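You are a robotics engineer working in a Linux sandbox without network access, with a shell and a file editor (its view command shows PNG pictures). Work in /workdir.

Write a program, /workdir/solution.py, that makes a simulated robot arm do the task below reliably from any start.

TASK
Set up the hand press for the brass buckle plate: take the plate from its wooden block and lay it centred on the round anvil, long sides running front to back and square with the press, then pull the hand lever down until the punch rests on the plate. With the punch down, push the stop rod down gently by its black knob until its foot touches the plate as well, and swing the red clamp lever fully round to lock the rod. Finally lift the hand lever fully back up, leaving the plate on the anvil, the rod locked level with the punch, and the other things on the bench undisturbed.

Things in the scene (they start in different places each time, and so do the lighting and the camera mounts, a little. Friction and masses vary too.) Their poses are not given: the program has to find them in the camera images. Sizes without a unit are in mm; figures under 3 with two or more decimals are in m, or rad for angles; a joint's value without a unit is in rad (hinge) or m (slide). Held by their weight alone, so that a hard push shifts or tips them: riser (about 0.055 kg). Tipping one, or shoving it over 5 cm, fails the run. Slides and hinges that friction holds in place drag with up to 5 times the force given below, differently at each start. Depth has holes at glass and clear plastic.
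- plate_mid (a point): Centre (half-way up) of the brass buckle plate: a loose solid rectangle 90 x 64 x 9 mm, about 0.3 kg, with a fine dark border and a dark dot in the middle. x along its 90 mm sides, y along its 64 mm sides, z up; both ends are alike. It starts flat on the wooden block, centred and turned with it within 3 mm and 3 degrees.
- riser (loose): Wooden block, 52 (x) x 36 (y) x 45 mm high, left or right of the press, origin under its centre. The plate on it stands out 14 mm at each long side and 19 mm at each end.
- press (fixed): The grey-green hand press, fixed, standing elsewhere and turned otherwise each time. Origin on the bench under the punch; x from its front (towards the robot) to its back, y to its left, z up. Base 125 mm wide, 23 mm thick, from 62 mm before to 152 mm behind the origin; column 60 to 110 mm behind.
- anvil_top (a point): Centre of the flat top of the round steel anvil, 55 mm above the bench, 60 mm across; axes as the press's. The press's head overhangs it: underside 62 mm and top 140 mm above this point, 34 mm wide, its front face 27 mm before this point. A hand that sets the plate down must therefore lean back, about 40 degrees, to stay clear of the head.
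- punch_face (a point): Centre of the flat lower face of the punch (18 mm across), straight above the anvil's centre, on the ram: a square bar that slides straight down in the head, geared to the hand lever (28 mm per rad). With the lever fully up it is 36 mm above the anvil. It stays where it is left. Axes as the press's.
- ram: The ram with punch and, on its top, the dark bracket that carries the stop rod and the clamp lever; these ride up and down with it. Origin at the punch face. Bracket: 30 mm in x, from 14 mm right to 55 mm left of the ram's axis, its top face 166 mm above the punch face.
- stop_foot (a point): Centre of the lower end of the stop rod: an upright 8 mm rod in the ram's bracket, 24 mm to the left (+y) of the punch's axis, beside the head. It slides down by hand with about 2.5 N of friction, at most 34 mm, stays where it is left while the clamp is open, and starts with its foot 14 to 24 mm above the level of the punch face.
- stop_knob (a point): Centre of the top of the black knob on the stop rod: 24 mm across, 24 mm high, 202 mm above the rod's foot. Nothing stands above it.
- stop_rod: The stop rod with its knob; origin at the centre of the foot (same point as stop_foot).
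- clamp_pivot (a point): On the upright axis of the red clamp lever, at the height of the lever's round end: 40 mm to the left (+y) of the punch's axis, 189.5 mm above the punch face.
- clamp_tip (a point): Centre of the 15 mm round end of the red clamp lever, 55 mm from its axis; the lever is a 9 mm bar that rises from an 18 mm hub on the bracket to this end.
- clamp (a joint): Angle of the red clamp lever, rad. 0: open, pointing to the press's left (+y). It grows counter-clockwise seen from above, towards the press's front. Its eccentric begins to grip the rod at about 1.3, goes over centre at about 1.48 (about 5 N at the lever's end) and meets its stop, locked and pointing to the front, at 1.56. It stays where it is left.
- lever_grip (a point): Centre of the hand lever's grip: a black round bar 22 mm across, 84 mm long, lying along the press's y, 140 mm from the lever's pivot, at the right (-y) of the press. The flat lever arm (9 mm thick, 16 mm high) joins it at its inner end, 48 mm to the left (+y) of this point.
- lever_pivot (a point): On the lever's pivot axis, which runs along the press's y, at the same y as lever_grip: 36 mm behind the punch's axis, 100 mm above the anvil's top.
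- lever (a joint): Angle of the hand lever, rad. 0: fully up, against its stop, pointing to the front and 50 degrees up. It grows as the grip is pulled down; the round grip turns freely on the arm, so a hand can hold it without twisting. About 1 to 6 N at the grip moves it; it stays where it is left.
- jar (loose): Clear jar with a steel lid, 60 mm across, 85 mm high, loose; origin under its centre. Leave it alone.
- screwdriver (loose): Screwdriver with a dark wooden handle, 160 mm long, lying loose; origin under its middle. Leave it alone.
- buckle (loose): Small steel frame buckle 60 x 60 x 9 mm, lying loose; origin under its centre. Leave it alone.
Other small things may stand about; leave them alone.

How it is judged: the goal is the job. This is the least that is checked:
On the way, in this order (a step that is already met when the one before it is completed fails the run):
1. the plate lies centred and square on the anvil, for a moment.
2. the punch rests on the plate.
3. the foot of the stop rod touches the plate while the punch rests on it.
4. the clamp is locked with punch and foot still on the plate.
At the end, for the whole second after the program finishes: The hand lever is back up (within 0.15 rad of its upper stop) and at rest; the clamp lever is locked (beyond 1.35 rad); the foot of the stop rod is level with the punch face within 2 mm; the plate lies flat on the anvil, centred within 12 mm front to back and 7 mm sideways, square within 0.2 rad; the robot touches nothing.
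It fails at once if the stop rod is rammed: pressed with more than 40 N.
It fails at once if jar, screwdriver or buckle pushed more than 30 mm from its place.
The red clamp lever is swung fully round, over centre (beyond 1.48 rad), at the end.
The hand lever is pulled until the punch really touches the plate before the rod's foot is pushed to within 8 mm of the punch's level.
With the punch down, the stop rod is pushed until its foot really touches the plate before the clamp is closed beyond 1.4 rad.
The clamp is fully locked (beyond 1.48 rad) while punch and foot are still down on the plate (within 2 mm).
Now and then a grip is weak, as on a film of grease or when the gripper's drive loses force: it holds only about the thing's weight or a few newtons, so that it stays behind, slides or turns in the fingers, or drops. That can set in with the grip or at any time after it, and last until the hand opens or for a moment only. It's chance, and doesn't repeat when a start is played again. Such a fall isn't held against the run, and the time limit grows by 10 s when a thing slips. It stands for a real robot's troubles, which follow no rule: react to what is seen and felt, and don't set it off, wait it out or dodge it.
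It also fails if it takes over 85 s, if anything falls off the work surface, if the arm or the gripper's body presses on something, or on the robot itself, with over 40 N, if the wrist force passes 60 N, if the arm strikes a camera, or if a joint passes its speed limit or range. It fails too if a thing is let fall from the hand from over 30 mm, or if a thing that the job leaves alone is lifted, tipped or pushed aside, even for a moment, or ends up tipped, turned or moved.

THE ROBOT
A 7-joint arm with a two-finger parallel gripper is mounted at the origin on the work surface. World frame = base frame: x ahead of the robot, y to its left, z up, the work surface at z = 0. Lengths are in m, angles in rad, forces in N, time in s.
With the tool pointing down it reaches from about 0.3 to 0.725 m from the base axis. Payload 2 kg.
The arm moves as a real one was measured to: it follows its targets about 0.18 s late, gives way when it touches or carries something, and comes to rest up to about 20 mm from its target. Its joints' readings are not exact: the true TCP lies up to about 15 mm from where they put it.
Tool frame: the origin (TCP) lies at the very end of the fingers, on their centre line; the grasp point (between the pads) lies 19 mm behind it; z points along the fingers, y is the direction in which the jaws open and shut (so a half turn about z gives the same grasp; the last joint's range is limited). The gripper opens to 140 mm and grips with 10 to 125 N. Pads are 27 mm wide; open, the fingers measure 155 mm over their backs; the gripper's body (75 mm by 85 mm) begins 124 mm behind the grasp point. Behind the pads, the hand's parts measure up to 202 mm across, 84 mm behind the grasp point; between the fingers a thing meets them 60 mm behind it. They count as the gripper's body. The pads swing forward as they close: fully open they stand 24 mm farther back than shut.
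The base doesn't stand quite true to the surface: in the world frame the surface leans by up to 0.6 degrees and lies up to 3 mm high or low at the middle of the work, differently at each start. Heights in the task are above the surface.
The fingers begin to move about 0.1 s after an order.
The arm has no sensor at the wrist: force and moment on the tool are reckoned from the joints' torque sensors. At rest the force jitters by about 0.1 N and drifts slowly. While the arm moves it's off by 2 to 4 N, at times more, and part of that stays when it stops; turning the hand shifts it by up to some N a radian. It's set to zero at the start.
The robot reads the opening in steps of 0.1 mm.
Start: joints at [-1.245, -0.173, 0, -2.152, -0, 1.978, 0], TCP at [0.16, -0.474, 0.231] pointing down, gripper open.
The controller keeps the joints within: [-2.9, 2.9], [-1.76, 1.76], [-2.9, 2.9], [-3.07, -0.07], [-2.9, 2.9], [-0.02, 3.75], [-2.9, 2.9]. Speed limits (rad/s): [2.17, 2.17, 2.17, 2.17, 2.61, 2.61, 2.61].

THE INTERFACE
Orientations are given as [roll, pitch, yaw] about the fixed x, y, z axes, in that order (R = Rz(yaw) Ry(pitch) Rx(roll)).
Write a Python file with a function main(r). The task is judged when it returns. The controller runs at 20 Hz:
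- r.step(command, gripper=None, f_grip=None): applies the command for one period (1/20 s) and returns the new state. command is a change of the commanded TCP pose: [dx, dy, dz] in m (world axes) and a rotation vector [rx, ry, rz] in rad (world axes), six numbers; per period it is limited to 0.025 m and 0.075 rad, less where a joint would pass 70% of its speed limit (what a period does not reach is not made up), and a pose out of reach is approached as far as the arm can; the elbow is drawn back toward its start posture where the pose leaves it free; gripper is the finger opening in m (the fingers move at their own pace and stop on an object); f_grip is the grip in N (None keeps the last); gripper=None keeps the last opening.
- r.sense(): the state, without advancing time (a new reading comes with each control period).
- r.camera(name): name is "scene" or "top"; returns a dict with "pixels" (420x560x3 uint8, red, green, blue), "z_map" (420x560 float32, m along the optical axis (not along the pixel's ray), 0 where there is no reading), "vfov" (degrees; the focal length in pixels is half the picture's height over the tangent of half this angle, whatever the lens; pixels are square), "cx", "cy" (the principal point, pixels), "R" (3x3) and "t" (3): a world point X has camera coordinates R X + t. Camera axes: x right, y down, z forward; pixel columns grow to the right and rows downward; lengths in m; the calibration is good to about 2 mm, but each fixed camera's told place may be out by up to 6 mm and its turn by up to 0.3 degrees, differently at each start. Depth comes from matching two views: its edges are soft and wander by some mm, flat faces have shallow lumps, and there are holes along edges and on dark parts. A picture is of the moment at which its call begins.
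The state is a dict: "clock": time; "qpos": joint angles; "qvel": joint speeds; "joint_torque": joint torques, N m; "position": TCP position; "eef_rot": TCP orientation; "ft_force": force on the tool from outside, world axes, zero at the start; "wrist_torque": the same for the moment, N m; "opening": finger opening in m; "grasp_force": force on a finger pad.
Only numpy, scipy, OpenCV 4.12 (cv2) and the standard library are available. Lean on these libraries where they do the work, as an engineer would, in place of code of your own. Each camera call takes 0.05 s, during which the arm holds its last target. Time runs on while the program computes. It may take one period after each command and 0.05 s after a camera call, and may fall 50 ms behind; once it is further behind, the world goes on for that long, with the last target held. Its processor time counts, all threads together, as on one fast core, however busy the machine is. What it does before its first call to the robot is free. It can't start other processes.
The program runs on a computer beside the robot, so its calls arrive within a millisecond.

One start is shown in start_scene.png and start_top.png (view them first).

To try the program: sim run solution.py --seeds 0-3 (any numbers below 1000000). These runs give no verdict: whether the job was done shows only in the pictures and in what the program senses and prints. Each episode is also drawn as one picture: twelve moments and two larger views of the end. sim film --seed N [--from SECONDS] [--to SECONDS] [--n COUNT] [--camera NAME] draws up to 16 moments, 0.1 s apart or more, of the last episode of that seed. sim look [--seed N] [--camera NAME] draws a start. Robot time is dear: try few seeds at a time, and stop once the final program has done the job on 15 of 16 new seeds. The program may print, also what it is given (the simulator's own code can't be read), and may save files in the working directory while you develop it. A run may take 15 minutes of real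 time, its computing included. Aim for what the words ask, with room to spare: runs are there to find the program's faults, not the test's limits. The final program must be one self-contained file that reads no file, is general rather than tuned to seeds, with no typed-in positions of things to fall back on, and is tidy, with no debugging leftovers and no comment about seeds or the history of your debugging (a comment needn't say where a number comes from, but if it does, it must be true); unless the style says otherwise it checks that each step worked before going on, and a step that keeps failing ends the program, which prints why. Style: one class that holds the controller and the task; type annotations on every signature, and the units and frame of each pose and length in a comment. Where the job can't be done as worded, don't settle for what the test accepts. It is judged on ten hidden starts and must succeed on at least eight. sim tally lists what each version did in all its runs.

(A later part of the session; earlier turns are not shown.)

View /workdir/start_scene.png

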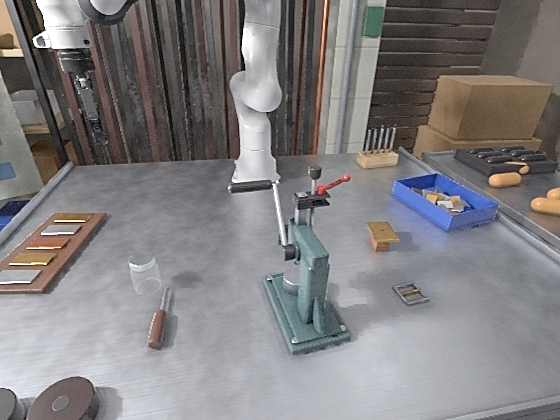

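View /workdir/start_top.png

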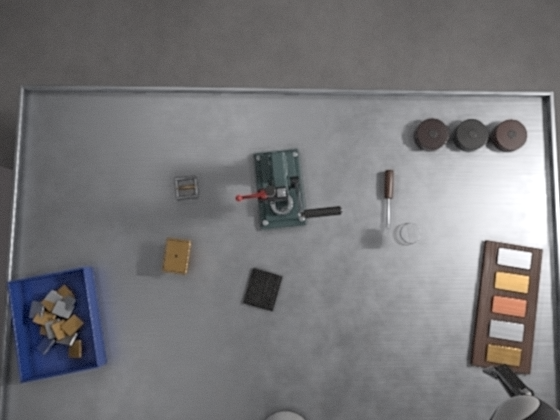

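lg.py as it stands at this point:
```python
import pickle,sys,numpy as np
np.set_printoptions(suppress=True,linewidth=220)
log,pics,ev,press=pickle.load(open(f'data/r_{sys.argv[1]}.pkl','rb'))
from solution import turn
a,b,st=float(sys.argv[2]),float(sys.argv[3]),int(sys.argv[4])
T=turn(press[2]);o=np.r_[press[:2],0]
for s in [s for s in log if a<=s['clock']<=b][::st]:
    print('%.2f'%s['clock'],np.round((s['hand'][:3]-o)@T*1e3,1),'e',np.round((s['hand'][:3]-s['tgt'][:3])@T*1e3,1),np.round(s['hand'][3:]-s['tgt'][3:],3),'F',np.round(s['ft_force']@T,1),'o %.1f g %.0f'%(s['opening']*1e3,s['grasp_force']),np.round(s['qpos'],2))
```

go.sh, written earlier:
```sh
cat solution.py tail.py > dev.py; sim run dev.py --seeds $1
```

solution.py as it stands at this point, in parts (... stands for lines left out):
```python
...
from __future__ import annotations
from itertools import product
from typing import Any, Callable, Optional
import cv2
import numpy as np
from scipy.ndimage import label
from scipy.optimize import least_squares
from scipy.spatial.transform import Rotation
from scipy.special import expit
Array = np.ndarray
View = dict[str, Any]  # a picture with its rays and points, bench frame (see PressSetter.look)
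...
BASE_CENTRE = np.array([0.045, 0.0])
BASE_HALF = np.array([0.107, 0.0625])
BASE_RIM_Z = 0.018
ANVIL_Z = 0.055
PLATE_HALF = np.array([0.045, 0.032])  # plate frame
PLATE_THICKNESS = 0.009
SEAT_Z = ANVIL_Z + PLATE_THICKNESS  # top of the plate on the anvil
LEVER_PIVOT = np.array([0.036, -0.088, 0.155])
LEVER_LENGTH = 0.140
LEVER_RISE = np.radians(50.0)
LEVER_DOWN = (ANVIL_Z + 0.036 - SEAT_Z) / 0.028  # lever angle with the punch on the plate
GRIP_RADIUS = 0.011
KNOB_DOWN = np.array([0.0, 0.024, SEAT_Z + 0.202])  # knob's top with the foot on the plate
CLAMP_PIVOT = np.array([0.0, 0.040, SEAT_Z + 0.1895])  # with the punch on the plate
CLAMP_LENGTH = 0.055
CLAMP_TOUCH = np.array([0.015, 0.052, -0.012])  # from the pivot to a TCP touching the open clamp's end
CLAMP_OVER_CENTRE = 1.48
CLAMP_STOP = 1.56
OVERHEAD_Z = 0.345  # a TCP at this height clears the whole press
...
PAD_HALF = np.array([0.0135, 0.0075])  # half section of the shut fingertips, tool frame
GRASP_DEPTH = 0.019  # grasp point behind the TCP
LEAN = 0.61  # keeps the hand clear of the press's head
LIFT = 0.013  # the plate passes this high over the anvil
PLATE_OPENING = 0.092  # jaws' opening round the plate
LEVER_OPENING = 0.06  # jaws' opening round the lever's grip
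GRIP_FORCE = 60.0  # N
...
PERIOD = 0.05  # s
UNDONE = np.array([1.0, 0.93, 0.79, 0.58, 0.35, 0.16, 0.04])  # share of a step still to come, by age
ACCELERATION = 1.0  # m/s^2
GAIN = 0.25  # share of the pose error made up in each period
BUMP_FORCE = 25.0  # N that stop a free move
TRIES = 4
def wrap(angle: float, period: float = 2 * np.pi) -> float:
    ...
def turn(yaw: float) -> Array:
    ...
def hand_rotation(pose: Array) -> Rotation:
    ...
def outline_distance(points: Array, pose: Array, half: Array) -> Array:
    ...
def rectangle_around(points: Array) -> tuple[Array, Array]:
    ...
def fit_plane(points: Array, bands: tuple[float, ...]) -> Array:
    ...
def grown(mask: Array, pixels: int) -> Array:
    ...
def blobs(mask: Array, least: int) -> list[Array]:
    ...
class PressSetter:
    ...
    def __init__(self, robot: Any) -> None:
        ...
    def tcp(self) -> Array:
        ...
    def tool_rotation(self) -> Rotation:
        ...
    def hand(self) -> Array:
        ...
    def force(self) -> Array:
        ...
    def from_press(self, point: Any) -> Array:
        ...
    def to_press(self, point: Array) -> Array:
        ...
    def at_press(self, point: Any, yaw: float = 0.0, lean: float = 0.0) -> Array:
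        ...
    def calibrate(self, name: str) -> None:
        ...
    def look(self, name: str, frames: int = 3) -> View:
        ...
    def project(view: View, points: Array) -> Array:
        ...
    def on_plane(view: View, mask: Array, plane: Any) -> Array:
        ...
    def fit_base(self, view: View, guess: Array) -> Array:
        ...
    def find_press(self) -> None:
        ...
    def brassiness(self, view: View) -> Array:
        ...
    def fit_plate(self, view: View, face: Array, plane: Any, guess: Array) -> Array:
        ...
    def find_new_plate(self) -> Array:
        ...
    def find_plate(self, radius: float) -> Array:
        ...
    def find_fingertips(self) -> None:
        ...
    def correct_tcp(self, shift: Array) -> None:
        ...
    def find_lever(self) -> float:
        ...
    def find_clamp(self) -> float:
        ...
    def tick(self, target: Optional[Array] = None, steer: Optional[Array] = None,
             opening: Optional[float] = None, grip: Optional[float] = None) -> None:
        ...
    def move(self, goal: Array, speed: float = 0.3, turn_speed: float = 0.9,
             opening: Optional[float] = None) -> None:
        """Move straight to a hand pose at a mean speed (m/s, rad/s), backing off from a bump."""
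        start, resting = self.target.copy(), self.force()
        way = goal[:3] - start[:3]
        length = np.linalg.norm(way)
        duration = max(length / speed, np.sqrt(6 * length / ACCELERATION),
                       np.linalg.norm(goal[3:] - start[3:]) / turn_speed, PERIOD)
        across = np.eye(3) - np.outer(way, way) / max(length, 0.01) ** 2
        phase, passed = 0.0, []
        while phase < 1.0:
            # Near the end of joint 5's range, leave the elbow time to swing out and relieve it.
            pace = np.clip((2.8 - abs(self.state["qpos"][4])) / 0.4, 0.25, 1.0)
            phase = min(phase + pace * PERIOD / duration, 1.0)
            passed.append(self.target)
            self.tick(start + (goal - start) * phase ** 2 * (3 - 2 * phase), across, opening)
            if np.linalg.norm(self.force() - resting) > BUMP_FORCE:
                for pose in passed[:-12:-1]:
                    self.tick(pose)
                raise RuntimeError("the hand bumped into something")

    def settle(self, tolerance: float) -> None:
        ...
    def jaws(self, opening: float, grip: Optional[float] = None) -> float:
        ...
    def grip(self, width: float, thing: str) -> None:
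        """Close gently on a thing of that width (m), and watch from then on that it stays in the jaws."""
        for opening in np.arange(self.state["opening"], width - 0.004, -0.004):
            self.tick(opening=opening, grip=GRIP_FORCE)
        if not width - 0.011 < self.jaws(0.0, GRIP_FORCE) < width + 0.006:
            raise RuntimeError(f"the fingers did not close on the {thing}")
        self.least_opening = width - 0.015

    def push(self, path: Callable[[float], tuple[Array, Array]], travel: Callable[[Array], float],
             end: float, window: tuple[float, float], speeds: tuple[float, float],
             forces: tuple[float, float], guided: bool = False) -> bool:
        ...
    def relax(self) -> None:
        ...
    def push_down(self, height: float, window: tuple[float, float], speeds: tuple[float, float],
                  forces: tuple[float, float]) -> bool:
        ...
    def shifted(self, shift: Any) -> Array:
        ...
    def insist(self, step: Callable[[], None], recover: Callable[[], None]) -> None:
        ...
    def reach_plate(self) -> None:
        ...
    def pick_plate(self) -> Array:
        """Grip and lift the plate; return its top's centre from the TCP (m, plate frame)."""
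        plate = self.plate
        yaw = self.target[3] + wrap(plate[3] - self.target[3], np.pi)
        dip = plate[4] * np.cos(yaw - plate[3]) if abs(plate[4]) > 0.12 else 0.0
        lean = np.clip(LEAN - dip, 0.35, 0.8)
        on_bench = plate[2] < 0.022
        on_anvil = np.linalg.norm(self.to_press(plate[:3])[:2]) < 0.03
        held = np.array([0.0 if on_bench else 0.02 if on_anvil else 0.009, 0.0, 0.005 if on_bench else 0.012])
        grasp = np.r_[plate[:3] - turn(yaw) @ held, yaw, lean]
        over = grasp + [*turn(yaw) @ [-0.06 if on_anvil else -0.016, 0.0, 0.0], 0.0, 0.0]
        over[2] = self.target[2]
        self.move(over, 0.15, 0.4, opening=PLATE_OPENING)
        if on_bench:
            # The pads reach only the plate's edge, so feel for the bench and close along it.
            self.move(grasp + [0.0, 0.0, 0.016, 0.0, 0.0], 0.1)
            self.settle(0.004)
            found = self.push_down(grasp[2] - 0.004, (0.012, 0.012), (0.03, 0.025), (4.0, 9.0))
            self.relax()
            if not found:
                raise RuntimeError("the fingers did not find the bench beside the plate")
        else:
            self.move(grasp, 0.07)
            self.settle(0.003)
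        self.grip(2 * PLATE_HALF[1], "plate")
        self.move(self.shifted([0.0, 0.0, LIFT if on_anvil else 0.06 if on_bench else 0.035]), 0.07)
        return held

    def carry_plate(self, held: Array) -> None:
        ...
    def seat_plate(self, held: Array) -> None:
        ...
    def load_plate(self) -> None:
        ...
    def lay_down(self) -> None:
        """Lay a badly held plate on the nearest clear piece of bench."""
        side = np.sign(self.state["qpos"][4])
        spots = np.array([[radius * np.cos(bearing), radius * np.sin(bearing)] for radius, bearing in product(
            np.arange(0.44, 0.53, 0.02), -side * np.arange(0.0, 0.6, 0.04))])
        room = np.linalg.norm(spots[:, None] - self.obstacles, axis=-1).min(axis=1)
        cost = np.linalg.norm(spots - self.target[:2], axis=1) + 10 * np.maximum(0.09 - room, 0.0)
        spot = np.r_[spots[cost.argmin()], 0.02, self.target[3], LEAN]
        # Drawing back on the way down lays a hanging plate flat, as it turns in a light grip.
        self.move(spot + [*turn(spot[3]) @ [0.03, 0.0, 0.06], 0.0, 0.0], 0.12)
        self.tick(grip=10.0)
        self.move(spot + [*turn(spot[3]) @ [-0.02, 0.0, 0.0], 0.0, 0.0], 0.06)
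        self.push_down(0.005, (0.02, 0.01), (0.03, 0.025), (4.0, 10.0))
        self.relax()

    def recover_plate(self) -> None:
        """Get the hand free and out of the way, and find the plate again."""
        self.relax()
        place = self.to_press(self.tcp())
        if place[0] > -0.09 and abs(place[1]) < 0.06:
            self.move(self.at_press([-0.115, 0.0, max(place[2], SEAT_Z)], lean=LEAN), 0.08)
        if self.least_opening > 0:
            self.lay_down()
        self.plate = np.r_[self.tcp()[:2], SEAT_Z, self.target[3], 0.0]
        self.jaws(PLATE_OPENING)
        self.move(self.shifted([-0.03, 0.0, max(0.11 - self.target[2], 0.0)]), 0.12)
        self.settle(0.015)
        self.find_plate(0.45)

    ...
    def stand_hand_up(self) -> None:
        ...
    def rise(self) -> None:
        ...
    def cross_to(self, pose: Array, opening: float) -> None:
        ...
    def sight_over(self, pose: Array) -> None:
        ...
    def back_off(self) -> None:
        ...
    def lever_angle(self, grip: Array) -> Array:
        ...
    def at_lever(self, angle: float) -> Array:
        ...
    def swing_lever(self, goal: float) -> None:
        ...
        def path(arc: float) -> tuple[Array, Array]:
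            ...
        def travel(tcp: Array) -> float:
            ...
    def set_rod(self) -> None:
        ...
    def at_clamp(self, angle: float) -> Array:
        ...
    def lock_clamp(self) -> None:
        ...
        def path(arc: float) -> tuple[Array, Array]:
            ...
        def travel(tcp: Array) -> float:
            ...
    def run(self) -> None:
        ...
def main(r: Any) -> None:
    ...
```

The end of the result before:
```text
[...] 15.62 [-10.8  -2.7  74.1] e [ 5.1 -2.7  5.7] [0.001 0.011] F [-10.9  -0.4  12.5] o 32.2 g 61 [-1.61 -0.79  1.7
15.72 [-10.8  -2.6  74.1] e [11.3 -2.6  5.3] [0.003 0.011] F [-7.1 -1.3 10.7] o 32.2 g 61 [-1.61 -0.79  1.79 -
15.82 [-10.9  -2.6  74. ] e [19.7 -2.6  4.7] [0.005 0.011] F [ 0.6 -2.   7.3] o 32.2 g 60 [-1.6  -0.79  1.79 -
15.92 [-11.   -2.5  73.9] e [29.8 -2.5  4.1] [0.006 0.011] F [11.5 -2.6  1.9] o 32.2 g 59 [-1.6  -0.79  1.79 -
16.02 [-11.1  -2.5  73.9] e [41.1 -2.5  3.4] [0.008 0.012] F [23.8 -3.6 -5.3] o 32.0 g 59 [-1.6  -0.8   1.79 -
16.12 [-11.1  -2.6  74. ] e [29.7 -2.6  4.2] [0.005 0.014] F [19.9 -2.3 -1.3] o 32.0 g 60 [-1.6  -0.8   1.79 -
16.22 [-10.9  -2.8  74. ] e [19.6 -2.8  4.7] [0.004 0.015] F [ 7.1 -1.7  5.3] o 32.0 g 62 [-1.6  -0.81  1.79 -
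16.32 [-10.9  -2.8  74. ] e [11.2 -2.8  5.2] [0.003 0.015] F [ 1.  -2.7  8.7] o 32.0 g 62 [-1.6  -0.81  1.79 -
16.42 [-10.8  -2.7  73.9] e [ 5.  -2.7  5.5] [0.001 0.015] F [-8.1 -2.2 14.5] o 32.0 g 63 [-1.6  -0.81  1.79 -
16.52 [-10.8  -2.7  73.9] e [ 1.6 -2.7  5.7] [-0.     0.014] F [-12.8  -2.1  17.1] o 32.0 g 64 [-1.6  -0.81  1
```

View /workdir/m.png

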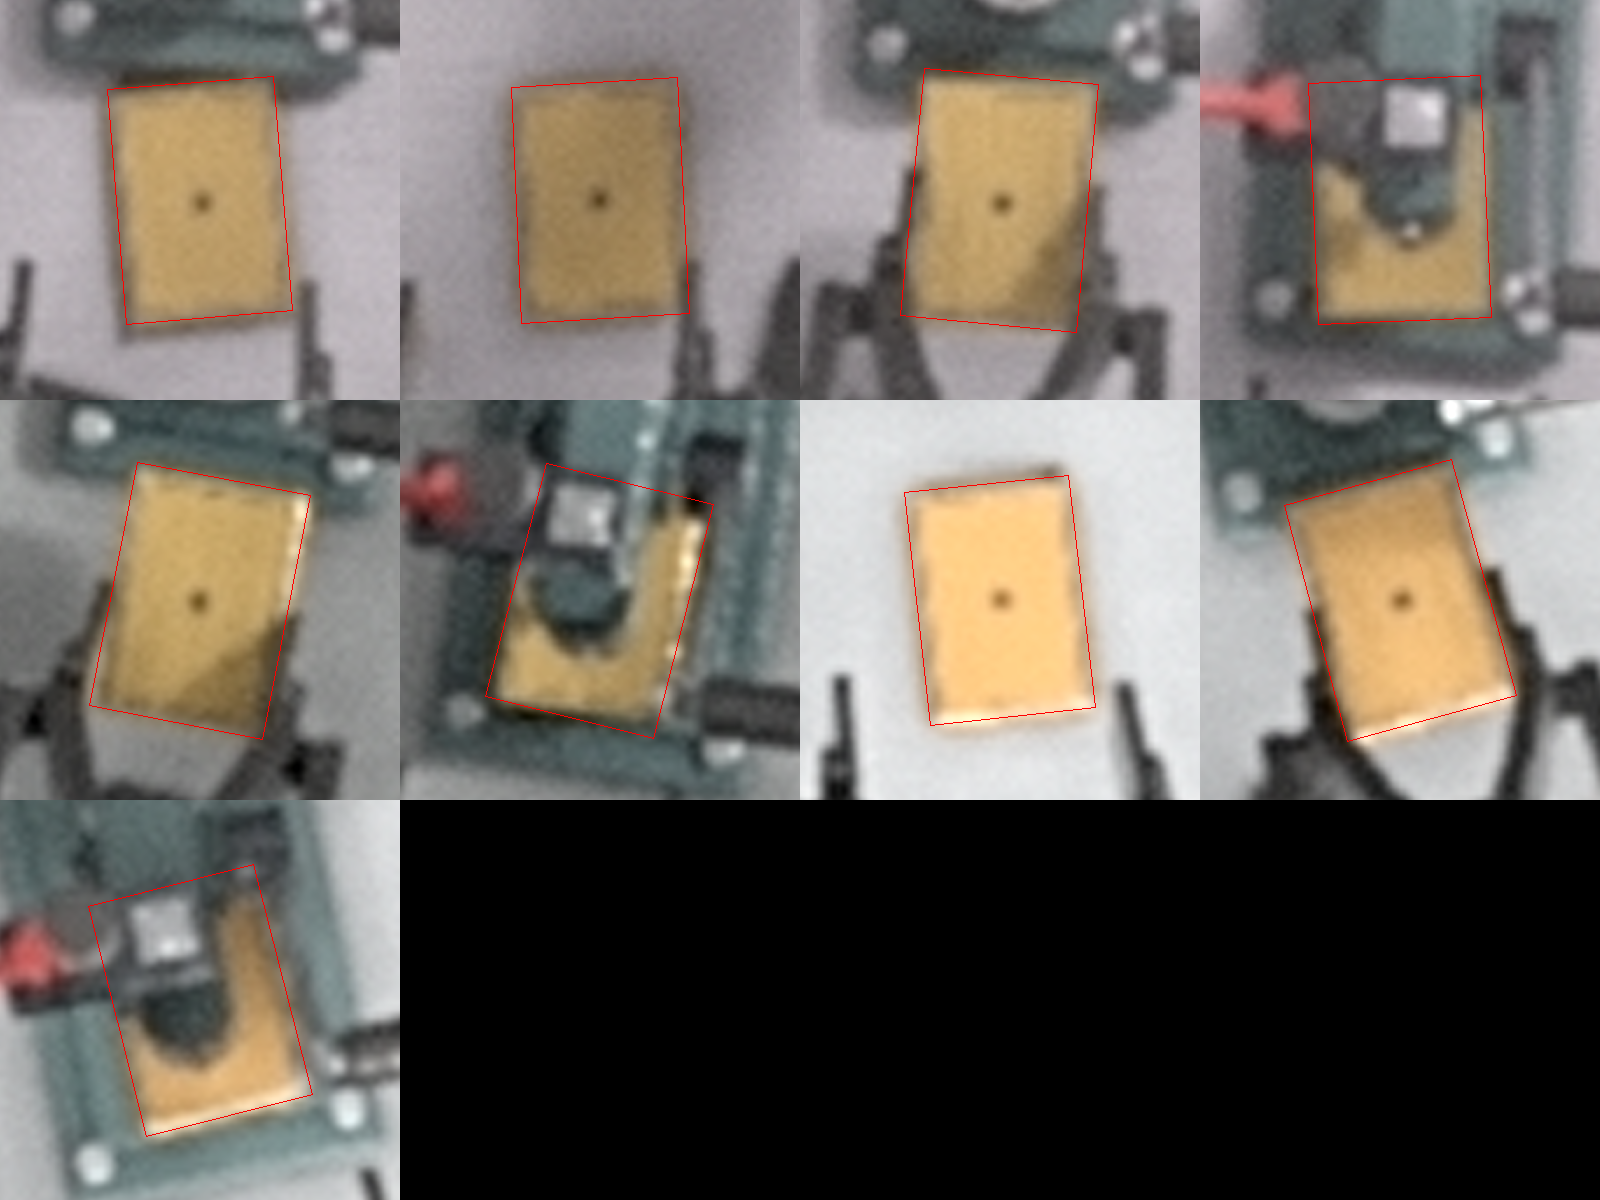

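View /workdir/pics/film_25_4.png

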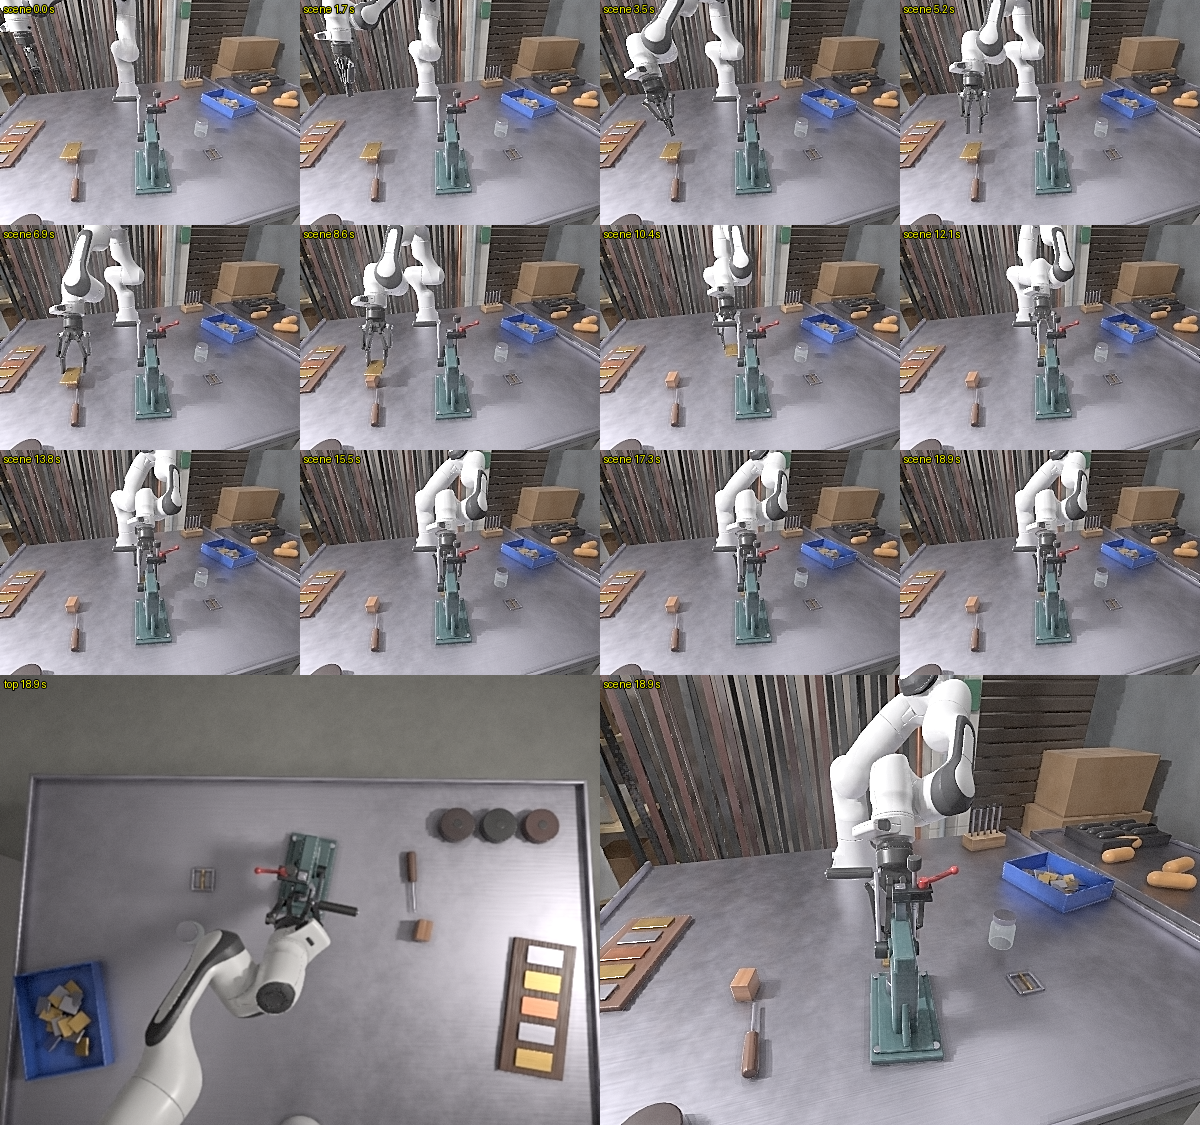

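```bash
cd /workdir; python3 lg.py 620_48 13.2 18.3 3;  python3 - <<'E'
s=open('solution.py').read()
def rep(a,b):
    global s
    assert s.count(a)==1,(s.count(a),a); s=s.replace(a,b)
rep("self.jaws(0.0, GRIP_FORCE)","self.jaws(width - 0.02, GRIP_FORCE)")
rep("start, resting = self.target.copy(), self.force()","start, limit = self.target.copy(), max(BUMP_FORCE, np.linalg.norm(self.force()) + 5.0)")
rep("np.linalg.norm(self.force() - resting) > BUMP_FORCE","np.linalg.norm(self.force()) > limit")
rep('''            self.relax()
            if not found:''','''            self.move(np.r_[self.target[:2], self.tcp()[2] + 0.002, self.target[3:]])
            if not found:''')
rep("(0.012, 0.012), (0.03, 0.025), (4.0, 9.0))","(0.012, 0.012), (0.02, 0.02), (4.0, 7.0))")
rep("        self.relax()\n        place = self.to_press","        self.relax()\n        if self.least_opening < 0:\n            self.jaws(PLATE_OPENING)\n        place = self.to_press")
rep('''            self.lay_down()
        self.plate = np.r_[self.tcp()[:2], SEAT_Z, self.target[3], 0.0]
        self.jaws(PLATE_OPENING)
''','''            self.lay_down()
        self.plate = np.r_[self.tcp()[:2], SEAT_Z, self.target[3], 0.0]
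''')
rep("(4.0, 10.0))\n        self.relax()\n","(4.0, 10.0))\n        self.relax()\n        self.jaws(PLATE_OPENING)\n")
open('solution.py','w').write(s)
E
cat > faults.py <<'E'
FAULTS=[]
_j=PressSetter.jaws;_pd=PressSetter.push_down;_ims=[]
def _snap(self):
    c=self.robot.r.camera('top');cam=self.cameras['top']
    X,Y=np.meshgrid(np.arange(.06,-.08,-.0004),np.arange(.07,-.07,-.0004),indexing='ij')
    uv=self.project(cam,self.from_press(np.dstack([X,Y,X*0+.064]))).astype(np.float32)
    im=cv2.remap(np.clip(c['pixels'][:,:,::-1]*1.3,0,255).astype(np.uint8),uv,None,cv2.INTER_CUBIC);cv2.rectangle(im,(95,37),(255,262),(0,0,255),1);_ims.append(im)
def _jaws(self,o,g=None):
    if o>.08:_snap(self)
    v=_j(self,o,g)
    if o>.08:_snap(self)
    return v
def _push(self,*a):
    _snap(self);return _pd(self,*a)
def _end(self):
    _snap(self);cv2.imwrite('rel_%.0f.png'%(self.press[0]*1e3),np.hstack(_ims));raise RuntimeError('dev stop')
PressSetter.jaws=_jaws;PressSetter.push_down=_push;PressSetter.stand_hand_up=_end
E
bash go.sh 6,7 faults.py; python3 -c "
import cv2,glob,numpy as np
cv2.imwrite('m.png',np.vstack([cv2.imread(f)[:,-1400:] for f in sorted(glob.glob('rel_*'))]))"
```

View /workdir/m.png

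```text
13.20 [-114.1    3.7   67.5] e [-0.1  3.7  2.5] [0.    0.006] F [-2.4  1.6 -3.4] o 60.9 g 61 [-1.08 -0.58  1.6  -2.68  1.9   2.98 -1.05]
13.35 [-113.9   -0.4   66.3] e [ 0.1 -0.4  1.3] [0.003 0.005] F [-2.6  1.4 -3.4] o 60.9 g 61 [-1.08 -0.61  1.61 -2.69  1.89  2.96 -1.03]
13.65 [-113.4   -1.7   66.1] e [ 0.6 -1.7  1.1] [0.003 0.005] F [-2.5  1.2 -3.1] o 60.9 g 61 [-1.08 -0.65  1.61 -2.69  1.87  2.92 -1.  ]
13.80 [-112.5   -8.2   66.3] e [ 0.5 -2.   1.2] [0.004 0.006] F [-2.6  1.3 -3.1] o 60.9 g 61 [-1.08 -0.66  1.61 -2.69  1.87  2.92 -0.99]
13.95 [-112.5   -7.1   65.5] e [-4.3 -1.1  0.5] [0.003 0.003] F [-2.8  1.1 -3.4] o 60.9 g 61 [-1.09 -0.67  1.61 -2.69  1.87  2.9  -0.99]
14.10 [-112.    -7.8   63.7] e [-11.8  -2.2  -1.4] [ 0.001 -0.003] F [-2.6  1.  -4.1] o 60.9 g 61 [-1.1  -0.68  1.61 -2.69  1.86  2.88 -0.98]
14.25 [-107.5   -9.5   62.5] e [-17.8  -4.6  -2.6] [-0.002 -0.006] F [-3.7 -0.1 -3.8] o 60.9 g 61 [-1.13 -0.7   1.63 -2.67  1.85  2.86 -0.98]
14.40 [-97.7  -8.7  63.5] e [-20.2  -4.5  -1.6] [-0.004 -0.003] F [-3.2 -0.3 -3.9] o 60.9 g 61 [-1.17 -0.72  1.64 -2.65  1.85  2.84 -0.98]
14.55 [-85.3  -6.4  65.1] e [-21.1  -3.    0. ] [-0.006  0.001] F [-3.2  0.  -4.2] o 60.9 g 61 [-1.22 -0.73  1.66 -2.62  1.84  2.82 -0.98]
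14.70 [-72.   -4.3  66. ] e [-21.2  -1.7   0.9] [-0.006  0.003] F [-3.2  0.2 -5.4] o 60.9 g 61 [-1.27 -0.75  1.68 -2.58  1.83  2.8  -0.98]
14.85 [-58.5  -3.1  66.2] e [-20.6  -1.3   1. ] [-0.006  0.003] F [-3.  -0.8 -4.7] o 60.9 g 61 [-1.32 -0.77  1.7  -2.55  1.82  2.78 -0.98]
15.00 [-45.3  -2.7  66.2] e [-18.8  -1.6   1. ] [-0.004  0.003] F [-2.7 -0.4 -5. ] o 60.9 g 61 [-1.37 -0.78  1.72 -2.51  1.81  2.76 -0.98]
15.15 [-33.2  -2.3  66.2] e [-16.1  -1.8   1. ] [-0.003  0.003] F [-2.3  0.5 -4.7] o 60.9 g 61 [-1.41 -0.8   1.74 -2.48  1.8   2.74 -0.97]
15.30 [-23.   -1.7  66.1] e [-12.5  -1.5   0.8] [-0.002  0.003] F [-2.3 -0.2 -4.3] o 60.9 g 61 [-1.44 -0.81  1.75 -2.45  1.79  2.73 -0.97]
15.45 [-15.6  -0.9  65.9] e [-8.  -0.9  0.6] [-0.     0.003] F [-2.9  0.1 -4.5] o 60.9 g 61 [-1.47 -0.83  1.76 -2.44  1.79  2.72 -0.96]
15.60 [-11.6  -0.6  65.6] e [-4.  -0.6  0.4] [0.001 0.003] F [-3.3 -0.1 -4.1] o 60.9 g 61 [-1.47 -0.83  1.76 -2.43  1.79  2.71 -0.96]
15.75 [-10.8  -0.5  65.4] e [-3.2 -0.5  0.1] [0.002 0.003] F [-3.6 -0.4 -4.1] o 60.9 g 61 [-1.47 -0.84  1.76 -2.43  1.78  2.71 -0.96]
15.90 [-10.5   0.1  65. ] e [-3.   0.1 -0.2] [0.003 0.001] F [-3.6  0.1 -4. ] o 60.9 g 61 [-1.48 -0.84  1.76 -2.42  1.78  2.7  -0.95]
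16.05 [-9.4  0.5 65.1] e [-1.9  0.5 -0.1] [0.002 0.001] F [-3.5 -0.2 -3.7] o 60.9 g 61 [-1.48 -0.84  1.76 -2.42  1.78  2.7  -0.95]
16.20 [-8.2  0.1 65.2] e [-0.7  0.1  2.9] [0.001 0.001] F [-3.4  0.1 -3.8] o 60.9 g 61 [-1.48 -0.85  1.77 -2.42  1.78  2.7  -0.95]
16.35 [-8.1 -0.4 63.3] e [-0.5 -0.4  4.1] [ 0.001 -0.002] F [-3.3 -0.1 -4.2] o 60.9 g 61 [-1.49 -0.85  1.77 -2.42  1.78  2.69 -0.95]
16.50 [-8.8 -0.9 59.9] e [-1.2 -0.9  3.6] [ 0.004 -0.007] F [-3.1  0.3 -4. ] o 60.9 g 61 [-1.5  -0.85  1.78 -2.41  1.78  2.69 -0.95]
16.65 [-9.1 -0.9 56.5] e [-1.6 -0.9  3.3] [ 0.001 -0.009] F [-3.2  0.3 -4. ] o 60.9 g 61 [-1.5  -0.86  1.79 -2.41  1.8   2.69 -0.95]
16.80 [-9.  -0.2 53.4] e [-1.4 -0.2  3.1] [-0.01  -0.007] F [-2.8  0.3 -4.4] o 60.9 g 61 [-1.51 -0.87  1.8  -2.41  1.82  2.69 -0.95]
16.95 [-8.7  0.3 50.1] e [-1.2  0.3  2.9] [-0.019 -0.005] F [-3.3  0.1 -3.1] o 60.9 g 61 [-1.51 -0.88  1.8  -2.41  1.84  2.68 -0.96]
17.10 [-6.8 -0.2 49.6] e [ 0.8 -0.2  5.4] [-0.018  0.002] F [-3.5 -0.1 -2.2] o 60.9 g 61 [-1.51 -0.9   1.8  -2.4   1.85  2.68 -0.97]
17.25 [-5.  -0.7 49.4] e [ 2.6 -0.7  8.1] [-0.012  0.008] F [-4.2 -0.1  0.3] o 60.9 g 61 [-1.51 -0.91  1.8  -2.4   1.87  2.67 -0.98]
17.40 [-4.1 -0.5 48.5] e [ 3.5 -0.5  7.3] [-0.009  0.01 ] F [-3.5 -0.2 -1. ] o 83.2 g 0 [-1.52 -0.92  1.81 -2.4   1.88  2.67 -0.98]
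17.55 [-3.  -0.7 48.4] e [ 4.5 -0.7  7.1] [-0.006  0.011] F [-2.8  0.1 -1.1] o 92.0 g 0 [-1.52 -0.92  1.81 -2.4   1.88  2.66 -0.98]
17.70 [-2.5 -0.5 48.1] e [ 7.8 -0.5  4.6] [-0.003  0.012] F [-2.9 -0.  -1.2] o 92.0 g 0 [-1.52 -0.93  1.81 -2.4   1.88  2.66 -0.98]
17.85 [-2.8 -0.2 47.6] e [20.4 -0.2 -5.9] [0.003 0.01 ] F [-2.3  0.3 -1.9] o 92.0 g 0 [-1.51 -0.93  1.8  -2.4   1.88  2.66 -0.98]
18.00 [-6.8 -1.  50.8] e [ 35.5  -1.  -17.8] [0.014 0.013] F [-2.   0.1 -1.1] o 92.0 g 0 [-1.47 -0.93  1.78 -2.43  1.87  2.66 -0.98]
18.15 [-21.1  -1.7  63.6] e [ 42.3  -1.7 -21.5] [0.037 0.017] F [-3.2  0.1 -0.6] o 92.0 g 0 [-1.38 -0.92  1.71 -2.49  1.83  2.66 -0.94]
18.30 [-43.9   3.1  80. ] e [ 37.9   3.1 -19.6] [0.036 0.012] F [-2.6  0.5  0. ] o 92.0 g 0 [-1.25 -0.89  1.62 -2.56  1.76  2.67 -0.87]
seed 6: ran (22.9 s)
  peaks (forces smoothed over 0.04 s; joint_speed as a share of its limit): {'wrist_N': 5.06, 'joint_speed': 0.65}
  printed:
    [0.0] find_press [ 0.612 -0.019 -0.047]
    [0.0] find_new_plate [ 0.559  0.3    0.053 -0.17  -0.   ]
    [6.9] find_fingertips [-9.  -5.2 -6.8]
    [10.2] pick_plate [0.009 0.    0.012]
    [15.3] find_plate (array([-102.6,    2. ,   78.7]), array([10.7,  2.7, 14.2]), -0.038, 0.033)
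    [20.0] push (np.True_, 'off-end mm -2.1')
    [21.4] find_plate (array([-5.5,  1.4, 64. ]), array([ 81.7,   4.7, -40.7]), 0.063, -0.0)
    [21.4] seat_plate [ 1.12 -0.73 -1.33 -2.71 -1.7   2.61  1.22]
    Stopped: dev stop.
    qmin [-1.25 -0.8  -1.81 -2.81 -1.98  1.48 -0.  ] qmax [ 1.63  0.25  0.49 -1.32  0.08  3.22  1.86]
    file 612_-19
seed 7: ran (20.15 s)
  peaks (forces smoothed over 0.04 s; joint_speed as a share of its limit): {'wrist_N': 5.69, 'joint_speed': 0.59}
  printed:
    [0.0] find_press [ 0.62   0.048 -0.133]
    [0.0] find_new_plate [ 0.535 -0.309  0.053  0.265 -0.   ]
    [4.3] find_fingertips [-4.2  2.8 -5. ]
    [7.6] pick_plate [0.009 0.    0.012]
    [13.4] find_plate (array([-105.2,   -8. ,   77.9]), array([ 8.2, -6.3, 11.8]), -0.029, 0.007)
    [17.2] push (np.True_, 'off-end mm 2.9')
    [18.6] find_plate (array([ 0.8, -0.4, 64. ]), array([ 82. ,  -8.7, -35.1]), -0.084, -0.0)
    [18.6] seat_plate [-1.09 -0.86  1.52 -2.65  1.67  2.69 -0.78]
    Stopped: dev stop.
    qmin [-1.52 -0.93 -0.14 -2.81 -0.    1.98 -1.98] qmax [-0.27  0.25  1.81 -2.15  2.05  3.15  0.  ]
    file 620_48
seed 6 drawn, picture: /workdir/pics/film_27_6.png
seed 7 drawn, picture: /workdir/pics/film_27_7.png
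2 run
```

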